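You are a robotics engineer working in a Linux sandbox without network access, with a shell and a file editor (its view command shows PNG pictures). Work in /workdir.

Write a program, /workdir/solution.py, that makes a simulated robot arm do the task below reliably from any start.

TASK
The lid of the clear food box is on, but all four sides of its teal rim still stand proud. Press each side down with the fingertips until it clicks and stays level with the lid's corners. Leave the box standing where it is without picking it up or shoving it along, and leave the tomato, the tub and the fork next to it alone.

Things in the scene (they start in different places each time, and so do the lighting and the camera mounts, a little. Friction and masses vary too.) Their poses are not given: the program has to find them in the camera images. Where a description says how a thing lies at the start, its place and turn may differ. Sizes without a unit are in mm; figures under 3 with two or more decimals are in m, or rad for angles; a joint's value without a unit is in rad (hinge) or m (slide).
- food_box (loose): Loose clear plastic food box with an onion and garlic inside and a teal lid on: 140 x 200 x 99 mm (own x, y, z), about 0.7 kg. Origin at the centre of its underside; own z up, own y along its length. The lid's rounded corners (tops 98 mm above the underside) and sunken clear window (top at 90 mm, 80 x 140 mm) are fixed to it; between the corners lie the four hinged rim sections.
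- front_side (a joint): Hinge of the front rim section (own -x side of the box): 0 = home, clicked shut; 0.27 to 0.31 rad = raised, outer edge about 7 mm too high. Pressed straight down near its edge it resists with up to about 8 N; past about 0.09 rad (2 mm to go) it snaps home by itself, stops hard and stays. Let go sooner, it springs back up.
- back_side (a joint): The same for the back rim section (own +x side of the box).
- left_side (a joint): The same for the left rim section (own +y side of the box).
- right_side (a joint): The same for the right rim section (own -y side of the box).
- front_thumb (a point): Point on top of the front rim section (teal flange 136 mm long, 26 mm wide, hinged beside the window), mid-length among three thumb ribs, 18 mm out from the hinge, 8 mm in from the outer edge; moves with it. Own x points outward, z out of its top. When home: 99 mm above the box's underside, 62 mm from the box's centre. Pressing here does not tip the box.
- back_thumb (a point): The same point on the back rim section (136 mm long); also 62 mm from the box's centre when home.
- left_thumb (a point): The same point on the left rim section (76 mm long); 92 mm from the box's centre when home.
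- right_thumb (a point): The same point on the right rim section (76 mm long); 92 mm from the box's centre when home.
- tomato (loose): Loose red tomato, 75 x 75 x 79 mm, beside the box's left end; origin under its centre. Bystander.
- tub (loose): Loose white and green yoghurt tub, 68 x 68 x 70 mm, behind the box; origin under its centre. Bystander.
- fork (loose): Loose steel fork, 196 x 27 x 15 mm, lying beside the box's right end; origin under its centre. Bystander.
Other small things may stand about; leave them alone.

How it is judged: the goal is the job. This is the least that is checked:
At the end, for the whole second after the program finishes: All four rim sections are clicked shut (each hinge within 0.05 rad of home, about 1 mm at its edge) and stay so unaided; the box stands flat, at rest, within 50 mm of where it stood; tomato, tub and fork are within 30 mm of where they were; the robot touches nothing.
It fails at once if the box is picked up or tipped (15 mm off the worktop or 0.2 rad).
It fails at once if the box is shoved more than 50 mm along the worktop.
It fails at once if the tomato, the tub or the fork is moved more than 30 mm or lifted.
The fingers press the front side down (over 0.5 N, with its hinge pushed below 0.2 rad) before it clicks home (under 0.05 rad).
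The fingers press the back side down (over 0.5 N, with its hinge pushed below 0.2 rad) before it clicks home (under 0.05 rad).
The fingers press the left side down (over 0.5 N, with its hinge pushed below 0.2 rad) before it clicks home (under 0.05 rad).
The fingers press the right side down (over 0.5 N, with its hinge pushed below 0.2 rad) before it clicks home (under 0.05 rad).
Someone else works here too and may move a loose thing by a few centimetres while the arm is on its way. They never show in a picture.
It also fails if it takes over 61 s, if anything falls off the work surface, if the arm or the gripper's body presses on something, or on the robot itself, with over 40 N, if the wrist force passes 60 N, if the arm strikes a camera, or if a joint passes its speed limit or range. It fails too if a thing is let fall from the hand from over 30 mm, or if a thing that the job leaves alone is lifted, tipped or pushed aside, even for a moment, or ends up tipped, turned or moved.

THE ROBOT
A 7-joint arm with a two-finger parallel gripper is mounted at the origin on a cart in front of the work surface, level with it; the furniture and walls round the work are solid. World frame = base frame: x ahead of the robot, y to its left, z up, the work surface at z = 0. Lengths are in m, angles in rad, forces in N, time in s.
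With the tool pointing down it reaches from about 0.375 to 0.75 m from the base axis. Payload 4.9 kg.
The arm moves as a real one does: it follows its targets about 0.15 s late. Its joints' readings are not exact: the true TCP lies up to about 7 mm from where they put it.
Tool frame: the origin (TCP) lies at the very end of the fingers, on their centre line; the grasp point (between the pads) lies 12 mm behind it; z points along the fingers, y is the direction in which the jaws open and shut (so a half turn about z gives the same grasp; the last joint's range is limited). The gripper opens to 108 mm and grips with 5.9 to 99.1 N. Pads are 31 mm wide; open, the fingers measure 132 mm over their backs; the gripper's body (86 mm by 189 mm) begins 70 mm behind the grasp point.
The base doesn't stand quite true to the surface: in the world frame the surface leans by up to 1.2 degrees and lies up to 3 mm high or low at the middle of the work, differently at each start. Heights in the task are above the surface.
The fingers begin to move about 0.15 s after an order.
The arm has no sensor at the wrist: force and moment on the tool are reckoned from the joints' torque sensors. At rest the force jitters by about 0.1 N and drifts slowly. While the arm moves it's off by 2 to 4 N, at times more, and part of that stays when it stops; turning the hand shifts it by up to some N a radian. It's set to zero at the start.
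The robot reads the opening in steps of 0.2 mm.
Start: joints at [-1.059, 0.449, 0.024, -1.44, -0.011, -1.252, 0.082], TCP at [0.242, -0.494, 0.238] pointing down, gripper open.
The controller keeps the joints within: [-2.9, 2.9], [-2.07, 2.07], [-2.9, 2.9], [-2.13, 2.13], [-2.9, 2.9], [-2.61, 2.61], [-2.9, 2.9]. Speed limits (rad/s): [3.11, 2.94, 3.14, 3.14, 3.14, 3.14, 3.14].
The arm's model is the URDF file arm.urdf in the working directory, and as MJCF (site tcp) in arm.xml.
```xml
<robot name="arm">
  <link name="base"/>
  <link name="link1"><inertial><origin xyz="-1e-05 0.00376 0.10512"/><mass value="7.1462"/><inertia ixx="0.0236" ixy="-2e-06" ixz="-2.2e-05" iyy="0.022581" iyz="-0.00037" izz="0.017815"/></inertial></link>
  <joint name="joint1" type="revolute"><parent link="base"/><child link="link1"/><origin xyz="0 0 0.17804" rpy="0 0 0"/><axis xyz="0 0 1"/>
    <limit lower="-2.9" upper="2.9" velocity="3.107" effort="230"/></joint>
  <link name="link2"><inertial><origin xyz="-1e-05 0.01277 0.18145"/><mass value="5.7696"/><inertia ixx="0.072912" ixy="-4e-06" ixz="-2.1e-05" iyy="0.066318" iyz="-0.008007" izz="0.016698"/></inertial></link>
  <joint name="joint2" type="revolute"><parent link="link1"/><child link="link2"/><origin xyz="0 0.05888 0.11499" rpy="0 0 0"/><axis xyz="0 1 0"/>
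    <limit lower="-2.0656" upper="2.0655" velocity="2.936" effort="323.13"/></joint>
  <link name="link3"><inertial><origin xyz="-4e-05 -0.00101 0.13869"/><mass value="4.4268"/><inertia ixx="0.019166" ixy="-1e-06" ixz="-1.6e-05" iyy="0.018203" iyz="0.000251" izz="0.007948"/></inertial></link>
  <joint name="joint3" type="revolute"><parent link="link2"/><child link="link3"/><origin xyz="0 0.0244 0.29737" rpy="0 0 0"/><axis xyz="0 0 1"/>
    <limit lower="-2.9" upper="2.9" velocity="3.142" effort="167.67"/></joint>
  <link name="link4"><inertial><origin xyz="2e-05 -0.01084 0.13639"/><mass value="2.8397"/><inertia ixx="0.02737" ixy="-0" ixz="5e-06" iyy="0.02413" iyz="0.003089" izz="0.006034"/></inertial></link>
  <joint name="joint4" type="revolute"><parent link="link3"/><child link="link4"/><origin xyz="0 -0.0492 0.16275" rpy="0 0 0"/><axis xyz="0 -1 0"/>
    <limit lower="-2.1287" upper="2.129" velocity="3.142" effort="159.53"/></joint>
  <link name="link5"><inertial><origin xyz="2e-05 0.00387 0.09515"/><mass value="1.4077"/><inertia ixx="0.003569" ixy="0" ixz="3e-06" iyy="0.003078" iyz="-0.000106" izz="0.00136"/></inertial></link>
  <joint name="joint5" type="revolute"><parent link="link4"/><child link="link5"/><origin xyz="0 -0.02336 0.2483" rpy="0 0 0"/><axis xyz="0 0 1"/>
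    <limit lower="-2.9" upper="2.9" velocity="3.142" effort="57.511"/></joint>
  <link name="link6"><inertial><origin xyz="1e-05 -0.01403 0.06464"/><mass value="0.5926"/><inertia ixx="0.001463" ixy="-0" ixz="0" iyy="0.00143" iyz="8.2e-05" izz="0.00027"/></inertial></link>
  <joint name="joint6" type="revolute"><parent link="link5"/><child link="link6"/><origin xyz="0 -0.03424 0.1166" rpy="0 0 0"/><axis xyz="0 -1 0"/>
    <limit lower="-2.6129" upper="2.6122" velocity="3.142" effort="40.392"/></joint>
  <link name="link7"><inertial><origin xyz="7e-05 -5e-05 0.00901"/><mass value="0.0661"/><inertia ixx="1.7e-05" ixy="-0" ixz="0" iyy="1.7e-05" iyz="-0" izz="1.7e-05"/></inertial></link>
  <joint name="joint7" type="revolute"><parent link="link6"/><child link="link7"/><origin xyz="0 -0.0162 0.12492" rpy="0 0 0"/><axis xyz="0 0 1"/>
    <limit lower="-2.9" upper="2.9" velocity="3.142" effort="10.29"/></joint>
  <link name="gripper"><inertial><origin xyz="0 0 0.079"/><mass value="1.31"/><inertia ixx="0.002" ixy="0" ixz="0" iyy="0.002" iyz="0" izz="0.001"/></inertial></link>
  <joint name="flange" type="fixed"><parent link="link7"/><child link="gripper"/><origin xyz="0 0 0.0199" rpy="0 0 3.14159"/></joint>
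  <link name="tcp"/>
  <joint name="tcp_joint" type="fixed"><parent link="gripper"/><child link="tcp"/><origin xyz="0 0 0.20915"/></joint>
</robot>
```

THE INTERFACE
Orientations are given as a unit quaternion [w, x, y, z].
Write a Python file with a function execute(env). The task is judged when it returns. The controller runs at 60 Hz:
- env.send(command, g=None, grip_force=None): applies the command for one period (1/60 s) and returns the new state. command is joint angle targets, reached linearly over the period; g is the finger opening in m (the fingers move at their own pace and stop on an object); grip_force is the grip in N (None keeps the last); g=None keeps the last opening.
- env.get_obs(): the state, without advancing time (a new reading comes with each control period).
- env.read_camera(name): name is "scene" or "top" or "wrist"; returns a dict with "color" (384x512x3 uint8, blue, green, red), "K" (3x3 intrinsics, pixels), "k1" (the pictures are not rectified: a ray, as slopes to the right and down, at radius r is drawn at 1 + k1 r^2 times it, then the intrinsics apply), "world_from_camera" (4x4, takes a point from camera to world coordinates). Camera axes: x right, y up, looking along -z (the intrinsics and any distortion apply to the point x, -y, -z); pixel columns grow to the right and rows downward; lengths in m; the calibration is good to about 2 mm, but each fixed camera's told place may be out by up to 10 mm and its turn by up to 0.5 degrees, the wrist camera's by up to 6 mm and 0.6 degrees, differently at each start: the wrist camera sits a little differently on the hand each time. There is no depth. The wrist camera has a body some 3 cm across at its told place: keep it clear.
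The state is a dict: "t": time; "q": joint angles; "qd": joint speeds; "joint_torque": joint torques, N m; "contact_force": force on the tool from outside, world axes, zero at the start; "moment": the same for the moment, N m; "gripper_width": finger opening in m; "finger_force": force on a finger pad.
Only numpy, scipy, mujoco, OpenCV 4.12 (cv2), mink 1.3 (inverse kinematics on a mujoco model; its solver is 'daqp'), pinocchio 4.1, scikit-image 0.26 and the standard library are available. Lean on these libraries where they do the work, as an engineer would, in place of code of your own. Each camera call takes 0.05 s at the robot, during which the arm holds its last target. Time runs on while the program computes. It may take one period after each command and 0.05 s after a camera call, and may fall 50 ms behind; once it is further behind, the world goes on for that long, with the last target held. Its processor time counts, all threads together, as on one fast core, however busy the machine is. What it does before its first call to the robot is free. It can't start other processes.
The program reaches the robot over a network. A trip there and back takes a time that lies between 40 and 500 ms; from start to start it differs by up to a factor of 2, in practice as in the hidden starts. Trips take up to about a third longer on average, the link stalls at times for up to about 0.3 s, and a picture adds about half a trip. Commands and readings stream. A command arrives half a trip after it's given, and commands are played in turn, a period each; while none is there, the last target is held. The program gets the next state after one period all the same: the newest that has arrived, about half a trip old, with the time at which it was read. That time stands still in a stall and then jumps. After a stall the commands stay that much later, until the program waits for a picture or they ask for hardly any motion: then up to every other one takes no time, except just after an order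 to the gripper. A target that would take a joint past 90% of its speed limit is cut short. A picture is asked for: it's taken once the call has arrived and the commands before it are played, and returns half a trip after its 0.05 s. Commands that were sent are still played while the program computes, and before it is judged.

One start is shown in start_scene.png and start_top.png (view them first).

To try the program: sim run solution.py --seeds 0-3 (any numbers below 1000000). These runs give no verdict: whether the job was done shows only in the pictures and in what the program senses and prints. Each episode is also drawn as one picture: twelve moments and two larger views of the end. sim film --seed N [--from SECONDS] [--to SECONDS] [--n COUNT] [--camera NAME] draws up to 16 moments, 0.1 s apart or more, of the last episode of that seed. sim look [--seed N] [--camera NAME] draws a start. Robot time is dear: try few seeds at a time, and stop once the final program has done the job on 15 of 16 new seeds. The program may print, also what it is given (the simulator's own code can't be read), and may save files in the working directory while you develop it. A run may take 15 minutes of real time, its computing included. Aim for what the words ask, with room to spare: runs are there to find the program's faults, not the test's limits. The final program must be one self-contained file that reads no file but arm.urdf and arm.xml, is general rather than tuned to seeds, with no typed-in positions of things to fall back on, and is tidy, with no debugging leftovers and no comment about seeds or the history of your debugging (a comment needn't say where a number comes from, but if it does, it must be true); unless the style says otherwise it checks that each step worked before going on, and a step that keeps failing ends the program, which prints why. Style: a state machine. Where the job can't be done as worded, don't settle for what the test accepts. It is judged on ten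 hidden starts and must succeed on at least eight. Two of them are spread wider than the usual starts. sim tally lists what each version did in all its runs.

View /workdir/start_scene.png

View /workdir/start_top.png

```bash
cd /workdir; ls -la; cat arm.xml; sim --help; nproc
```

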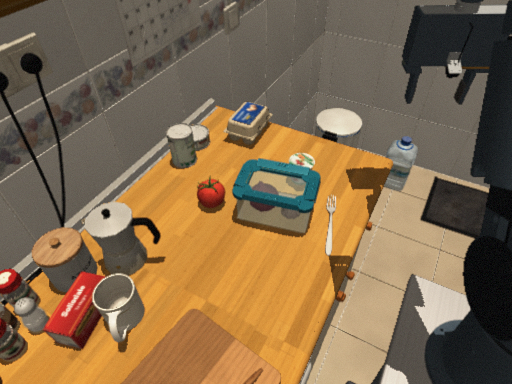

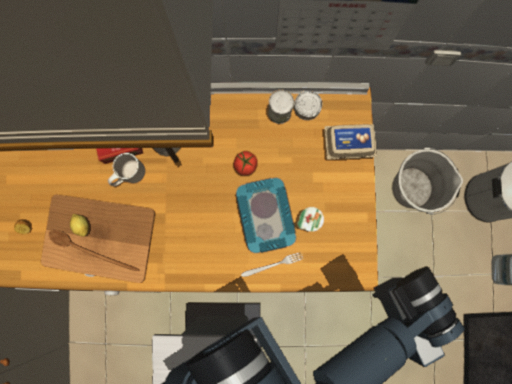

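```text
total 648
drwxr-xr-x  3 agent agent   4096 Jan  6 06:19 .
drwxr-xr-x 23 root  root    4096 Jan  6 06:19 ..
-rw-r--r--  1 agent agent   3480 Jan  1  1970 arm.urdf
-rw-r--r--  1 agent agent   2417 Jan  1  1970 arm.xml
drwxr-xr-x  2 agent agent   4096 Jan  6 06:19 pics
-rw-r--r--  1 agent agent 343070 Jan  1  1970 start_scene.png
-rw-r--r--  1 agent agent 295032 Jan  1  1970 start_top.png
<mujoco model="arm">
  <compiler angle="radian" eulerseq="XYZ"/>
  <worldbody>
    <body name="link1" pos="0 0 0.17804" euler="0 0 0">
      <joint name="joint1" axis="0 0 1" range="-2.9 2.9" armature="7.22"/>
      <inertial pos="-1e-05 0.00376 0.10512" mass="7.1462" fullinertia="0.0236 0.022581 0.017815 -2e-06 -2.2e-05 -0.00037"/>
      <body name="link2" pos="0 0.05888 0.11499" euler="0 0 0">
        <joint name="joint2" axis="0 1 0" range="-2.0656 2.0655" armature="12.1"/>
        <inertial pos="-1e-05 0.01277 0.18145" mass="5.7696" fullinertia="0.072912 0.066318 0.016698 -4e-06 -2.1e-05 -0.008007"/>
        <body name="link3" pos="0 0.0244 0.29737" euler="0 0 0">
          <joint name="joint3" axis="0 0 1" range="-2.9 2.9" armature="4.04"/>
          <inertial pos="-4e-05 -0.00101 0.13869" mass="4.4268" fullinertia="0.019166 0.018203 0.007948 -1e-06 -1.6e-05 0.000251"/>
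          <body name="link4" pos="0 -0.0492 0.16275" euler="0 0 0">
            <joint name="joint4" axis="0 -1 0" range="-2.1287 2.129" armature="2.44"/>
            <inertial pos="2e-05 -0.01084 0.13639" mass="2.8397" fullinertia="0.02737 0.02413 0.006034 -0 5e-06 0.003089"/>
            <body name="link5" pos="0 -0.02336 0.2483" euler="0 0 0">
              <joint name="joint5" axis="0 0 1" range="-2.9 2.9" armature="0.271"/>
              <inertial pos="2e-05 0.00387 0.09515" mass="1.4077" fullinertia="0.003569 0.003078 0.00136 0 3e-06 -0.000106"/>
              <body name="link6" pos="0 -0.03424 0.1166" euler="0 0 0">
                <joint name="joint6" axis="0 -1 0" range="-2.6129 2.6122" armature="0.267"/>
                <inertial pos="1e-05 -0.01403 0.06464" mass="0.5926" fullinertia="0.001463 0.00143 0.00027 -0 0 8.2e-05"/>
                <body name="link7" pos="0 -0.0162 0.12492" euler="0 0 0">
                  <joint name="joint7" axis="0 0 1" range="-2.9 2.9" armature="0.0297"/>
                  <inertial pos="7e-05 -5e-05 0.00901" mass="0.0661" fullinertia="1.7e-05 1.7e-05 1.7e-05 -0 0 -0"/>
                  <body name="gripper" pos="0 0 0.0199" euler="0 0 3.14159">
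                    <inertial pos="0 0 0.079" mass="1.31" diaginertia="0.002 0.002 0.001"/>
                    <site name="tcp" pos="0 0 0.20915"/>
                  </body>
                </body>
              </body>
            </body>
          </body>
        </body>
      </body>
    </body>
  </worldbody>
</mujoco>usage: sim [-h] {run,look,film,tally} ...

positional arguments:
  {run,look,film,tally}

options:
  -h, --help            show this help message and exit
4
```

```bash
cd /workdir; for c in run look film tally; do sim $c --help; done; for s in 1 2 3 4 5 6; do sim look --seed $s --camera top; done; sim look --seed 1 --camera wrist; ls pics
```

```text
usage: sim run [-h] [--seeds SEEDS] [--film] program

positional arguments:
  program

options:
  -h, --help     show this help message and exit
  --seeds SEEDS
  --film
usage: sim look [-h] [--seed SEED] [--camera CAMERA]

options:
  -h, --help       show this help message and exit
  --seed SEED
  --camera CAMERA
usage: sim film [-h] [--seed SEED] [--from START] [--to STOP] [--n N]
                [--camera CAMERA]

options:
  -h, --help       show this help message and exit
  --seed SEED
  --from START
  --to STOP
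  --n N
  --camera CAMERA
usage: sim tally [-h] [program]

positional arguments:
  program

options:
  -h, --help  show this help message and exit
picture: /workdir/pics/look_1.png
picture: /workdir/pics/look_2.png
picture: /workdir/pics/look_3.png
picture: /workdir/pics/look_4.png
picture: /workdir/pics/look_5.png
picture: /workdir/pics/look_6.png
picture: /workdir/pics/look_7.png
look_1.png
look_2.png
look_3.png
look_4.png
look_5.png
look_6.png
look_7.png
```

```bash
cd /workdir; python3 -c "
import cv2,numpy as np
a=[cv2.imread(f'pics/look_{i}.png') for i in range(1,8)]
print([x.shape for x in a])
cv2.imwrite('m.png',np.vstack([np.hstack(a[:3]),np.hstack(a[3:6])]))"
```

View /workdir/m.png

View /workdir/pics/look_7.png

```text
[(384, 512, 3), (384, 512, 3), (384, 512, 3), (384, 512, 3), (384, 512, 3), (384, 512, 3), (384, 512, 3)]
```

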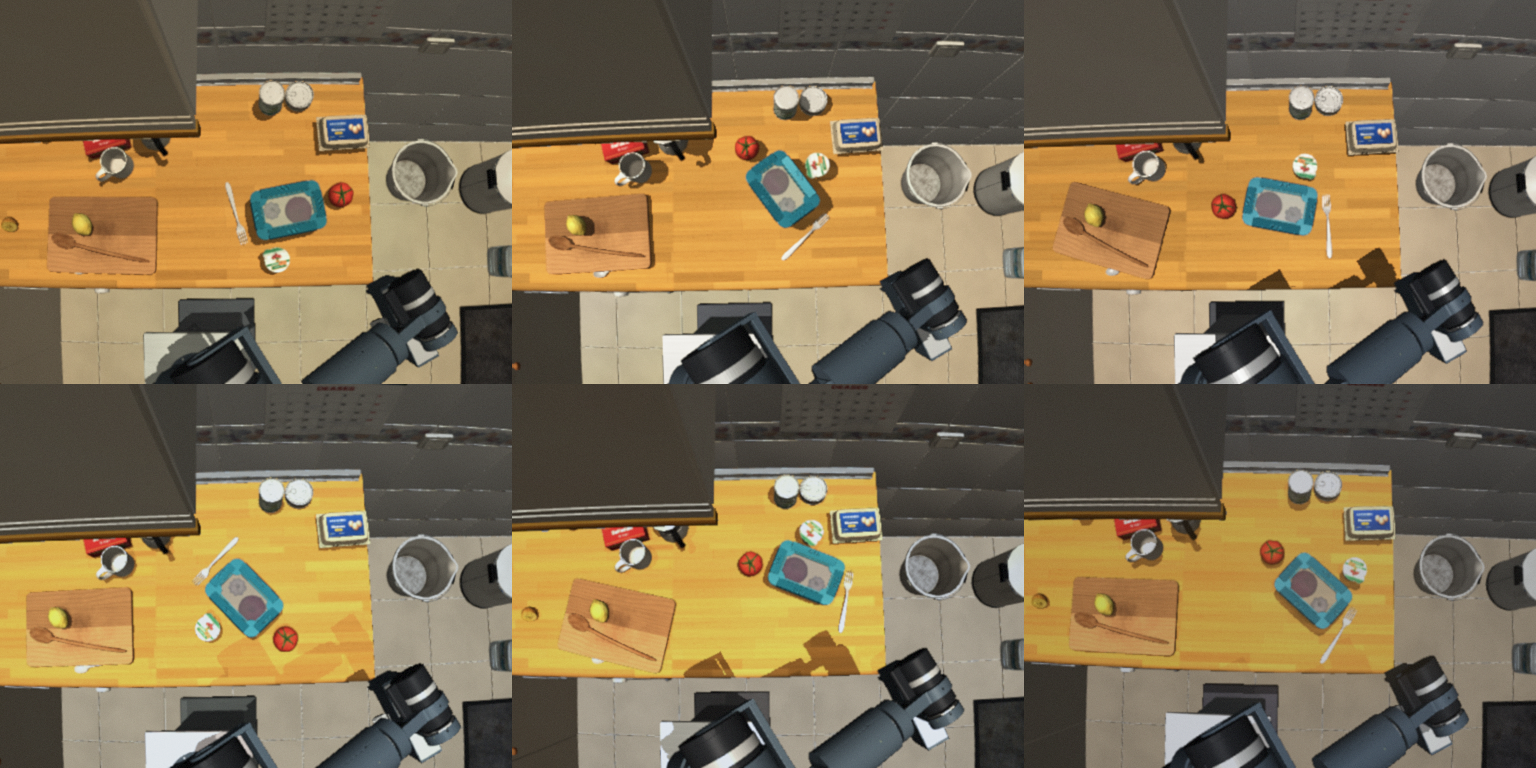

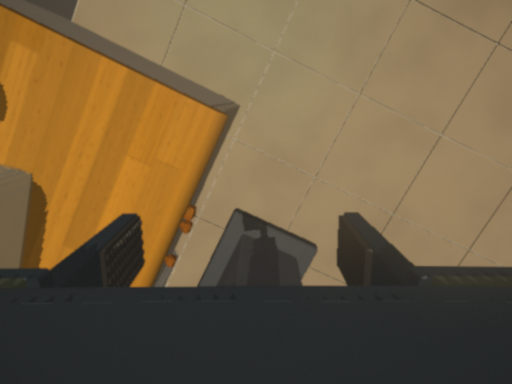

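```bash
cd /workdir; mkdir -p dev; cat > dev/probe0.py <<'E'
import numpy as np, mujoco, pickle
np.set_printoptions(precision=4,suppress=True)
def execute(env):
    m=mujoco.MjModel.from_xml_path('arm.xml'); d=mujoco.MjData(m)
    o=env.get_obs(); print(o)
    d.qpos[:]=o['q']; mujoco.mj_kinematics(m,d)
    T=np.eye(4);T[:3,:3]=d.site_xmat[0].reshape(3,3);T[:3,3]=d.site_xpos[0]; print(T)
    for n in ['top','scene','wrist']:
        c=env.read_camera(n); print(n,c.keys(),c['K'],c['k1'],c['world_from_camera'],env.get_obs()['t'])
    print(np.linalg.inv(T)@c['world_from_camera'])
E
sim run dev/probe0.py --seeds 0
```

```text
seed 0: ran (1.66 s)
  peaks (forces smoothed over 0.04 s; joint_speed as a share of its limit): {'wrist_N': 0.02, 'joint_speed': 0.0}
  printed:
    {'t': 0.0, 'q': array([-1.0588,  0.4493,  0.0244, -1.4406, -0.0111, -1.2523,  0.0816]), 'qd': array([-0.0019, -0.0008, -0.0015,  0.0002,  0.0008,  0.0026,  0.0004]), 'joint_torque': array([ -0.2835, -43.6448,  -2.0948,  14.8279,  -0.8702,  -0.0021,
             0.0107]), 'contact_force': array([0., 0., 0.]), 'moment': array([-0.0035, -0.0022, -0.0052]), 'finger_force': 0.0, 'gripper_width': 0.107484}
    [[ 0.4402 -0.8979 -0.0002  0.242 ]
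     [-0.8979 -0.4402  0.0005 -0.4937]
     [-0.0005 -0.     -1.      0.2383]
     [ 0.      0.      0.      1.    ]]
    top dict_keys(['color', 'K', 'k1', 'world_from_camera']) [[464.7068   0.     254.2083]
     [  0.     464.7068 195.9756]
     [  0.       0.       1.    ]] -0.1864503106793699 [[-0.0002  0.9902 -0.1397  0.3913]
     [-1.     -0.0015 -0.0092 -0.1687]
     [-0.0093  0.1397  0.9902  1.3946]
     [ 0.      0.      0.      1.    ]] 0.0917
    scene dict_keys(['color', 'K', 'k1', 'world_from_camera']) [[369.439    0.     257.2999]
     [  0.     369.439  191.8308]
     [  0.       0.       1.    ]] 0.023121550783351073 [[-0.8859  0.314  -0.3415  0.2255]
     [-0.4634 -0.6341  0.619   0.3787]
     [-0.0222  0.7066  0.7073  0.7362]
     [ 0.      0.      0.      1.    ]] 0.2167
    wrist dict_keys(['color', 'K', 'k1', 'world_from_camera']) [[359.0882   0.     253.8242]
     [  0.     359.0882 187.6418]
     [  0.       0.       1.    ]] 0.03857229832352721 [[-0.8985  0.4265  0.1044  0.2721]
     [-0.4391 -0.8727 -0.2137 -0.5601]
     [-0.     -0.2378  0.9713  0.4273]
     [ 0.      0.      0.      1.    ]] 0.3333
    [[-0.0013  0.9714  0.2373  0.0728]
     [ 1.      0.0012  0.0003  0.0023]
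     [-0.      0.2373 -0.9714 -0.189 ]
     [ 0.      0.      0.      1.    ]]
1 run
```

```bash
cd /workdir; cat > dev/probe1.py <<'E'
import numpy as np, mujoco, pickle, mink, cv2
np.set_printoptions(precision=4,suppress=True)
m=mujoco.MjModel.from_xml_path('arm.xml'); cfg=mink.Configuration(m)
ft=mink.FrameTask('tcp','site',1.0,0.5,lm_damping=1e-6); pt=mink.PostureTask(m,np.array([0,0,.03,0,0.0,0,0])+1e-4)
def fk(q):
    cfg.update(q); return cfg.get_transform_frame_to_world('tcp','site').as_matrix()
def pose(p,yaw):
    c,s=np.cos(yaw),np.sin(yaw); T=np.eye(4); T[:3,:3]=[[c,s,0],[s,-c,0],[0,0,-1]]; T[:3,3]=p; return T
def ik(p,yaw,q):
    cfg.update(q); ft.set_target(mink.SE3.from_matrix(pose(p,yaw))); pt.set_target(q)
    for i in range(2):
        cfg.integrate_inplace(mink.solve_ik(cfg,[ft,pt],1.0,'daqp',1e-8),1.0)
    return cfg.q.copy()
def back(c,px,z):
    n=cv2.undistortPoints(px.reshape(-1,1,2).astype(float),c['K'],np.array([c['k1'],0,0,0])).reshape(-1,2)
    T=c['world_from_camera']; r=np.c_[n[:,0],-n[:,1],-np.ones(len(n))]@T[:3,:3].T
    return T[:3,3]+r*((z-T[2,3])/r[:,2])[:,None]
def teal(im):
    h=cv2.cvtColor(im,cv2.COLOR_BGR2HSV); return cv2.inRange(h,(82,110,30),(102,255,255))
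def rect(c):
    cs,_=cv2.findContours(teal(c['color']),cv2.RETR_EXTERNAL,cv2.CHAIN_APPROX_NONE)
    k=max(cs,key=cv2.contourArea); P=back(c,k,0.1)
    (x,y),(w,h),a=cv2.minAreaRect((P[:,:2]*1000).astype(np.float32)); a=np.radians(a)
    if w>h: a+=np.pi/2
    print('rect',x,y,w,h,a); return np.array([x,y])/1000,a
def execute(env):
    o=env.get_obs(); S=dict(q=o['q'].copy()); T=fk(S['q']); S['p']=T[:3,3].copy(); S['yaw']=np.arctan2(T[1,0],T[0,0])
    log=[];pics=[]
    def send(g=None):
        o=env.send(S['q'],g); log.append(np.r_[o['t'],S['p'],fk(o['q'])[:3,3],o['contact_force'],o['moment']]); return o
    def move(p,yaw,t,g=None,lin=False):
        p0,y0=S['p'],S['yaw']; n=int(t*60)
        for i in range(1,n+1):
            s=i/n
            if not lin: s=s**3*(10-15*s+6*s*s)
            S['p']=p0+s*(np.array(p)-p0); S['yaw']=y0+s*(yaw-y0); S['q']=ik(S['p'],S['yaw'],S['q']); o=send(g)
        return o
    def hold(t,g=None):
        for i in range(int(t*60)): o=send(g)
        return o
    def pic(n='wrist'):
        c=env.read_camera(n); c['obs']=env.get_obs(); c['name']=n; c['T']=fk(c['obs']['q']); pics.append(c); return c
    pic('scene'); c0,a=rect(pic('top'))
    a=(a+np.pi/2+.3)%np.pi-np.pi/2-.3
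    ex=np.array([np.cos(a),np.sin(a)]); ey=np.array([-ex[1],ex[0]])
    move([*(c0-0.05*ex),0.22],a,2.5); hold(.5); pic(); hold(1.2,0.0); c0,a2=rect(pic())
    b=a+np.pi/2 if a<0 else a-np.pi/2
    for tp,yaw in [(c0+0.092*ey,a),(c0+0.062*ex,b)]:
        move([*tp,0.135],yaw,1.5); hold(.5); pic()
        move([*tp,0.118],yaw,.6); f0=hold(.8)['contact_force'][2]
        while S['p'][2]>0.085:
            move(S['p']-[0,0,0.001],yaw,.1); o=hold(.45)
            print(round(o['t'],2),S['p'][2].round(4),fk(o['q'])[2,3].round(4),o['contact_force'],o['contact_force'][2]-f0)
            if o['contact_force'][2]-f0>15: break
        pic(); move([*tp,0.135],yaw,.6);hold(.5);pic()
    move([*(c0-0.05*ex),0.22],a,1.5); hold(.5); pic(); pic('scene')
    pickle.dump((np.array(log),pics),open('dev/p1.pkl','wb'))
E
sim run dev/probe1.py --seeds 0
```

```text
seed 0: ran (35.57 s)
  peaks (forces smoothed over 0.04 s; joint_speed as a share of its limit): {'wrist_N': 22.64, 'joint_speed': 0.65}
  printed:
    rect 562.1461181640625 -280.6707458496094 139.41104125976562 197.9374542236328 0.2573964667927055
    rect 560.6808471679688 -280.04437255859375 143.03326416015625 203.82516479492188 0.27002277983688017
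    8.73 0.117 0.1172 [-5.0612 -2.7017 -1.6673] 0.09574274374701042
    9.28 0.116 0.116 [-5.8573 -3.2254 -1.4202] 0.3428260935601257
    9.83 0.115 0.115 [-6.0429 -3.9225 -1.3041] 0.458951010282421
    10.39 0.114 0.114 [-5.7555 -3.4173 -1.4717] 0.2914047578295522
    10.93 0.113 0.113 [-5.657  -3.577  -0.7366] 1.0264195531429032
    11.48 0.112 0.112 [-6.5624 -3.5216 -1.0969] 0.6661883019184363
    12.03 0.111 0.1112 [-6.8926 -1.2984  3.8275] 5.590516418633311
    12.58 0.11 0.1105 [-7.6404 -0.0033  7.5673] 9.330339065538585
    13.13 0.109 0.1096 [-7.3165  0.0738  8.4204] 10.183462651957612
    13.68 0.108 0.1084 [-7.2911  0.2448  5.9712] 7.734264478203222
    14.23 0.107 0.1069 [-7.1695 -0.7525  2.2541] 4.017183742755762
    14.78 0.106 0.1058 [-7.6022 -3.0396 -0.5876] 1.1754177972902673
    15.33 0.105 0.1051 [-7.8437 -3.1667 -0.288 ] 1.475025349912313
    15.88 0.104 0.1042 [-7.9063 -3.1394  3.3513] 5.1143658236378045
    16.43 0.103 0.104 [-10.8339  -2.0579  14.0753] 15.838370332755758
    21.85 0.117 0.1172 [ 2.2393  0.2776 -1.4431] -0.1371956359705524
    22.4 0.116 0.116 [ 1.8448  0.3988 -1.443 ] -0.1370427692798719
    22.95 0.115 0.115 [ 2.0516  0.3894 -1.7405] -0.434581410189534
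    23.5 0.114 0.114 [ 1.7345  0.7191 -1.8196] -0.51363952841632
    24.05 0.113 0.113 [ 1.609   0.5935 -2.1622] -0.8562250154592617
    24.6 0.112 0.112 [ 1.6468  0.1362 -1.5851] -0.2791718132688863
    25.15 0.111 0.1112 [1.6411 0.4917 0.4356] 1.741573931139256
    25.7 0.11 0.1105 [2.2687 2.4229 5.1876] 6.493506530659378
    26.25 0.109 0.1098 [2.7776 2.9891 7.5954] 8.901386820972197
    26.8 0.108 0.1089 [2.9514 2.5023 7.534 ] 8.839967678197594
    27.35 0.107 0.1076 [4.3491 0.9654 4.4685] 5.7744324343481175
    27.9 0.106 0.1054 [ 0.7145 -0.2624 -1.1798] 0.12619562852199961
    28.45 0.105 0.1051 [ 0.7402 -0.096  -1.3706] -0.0646627181523034
    29.0 0.104 0.1039 [ 1.1362  0.4238 -1.181 ] 0.12493077975411992
    29.55 0.103 0.1036 [-0.3394  1.4986  5.2562] 6.562147527002907
    30.1 0.102 0.1035 [-1.9201  3.0871 13.0054] 14.311367635519813
    30.65 0.101 0.1034 [-3.0184  5.0824 20.3253] 21.631291948365817
seed 0 drawn, picture: /workdir/pics/film_2_0.png
1 run
```

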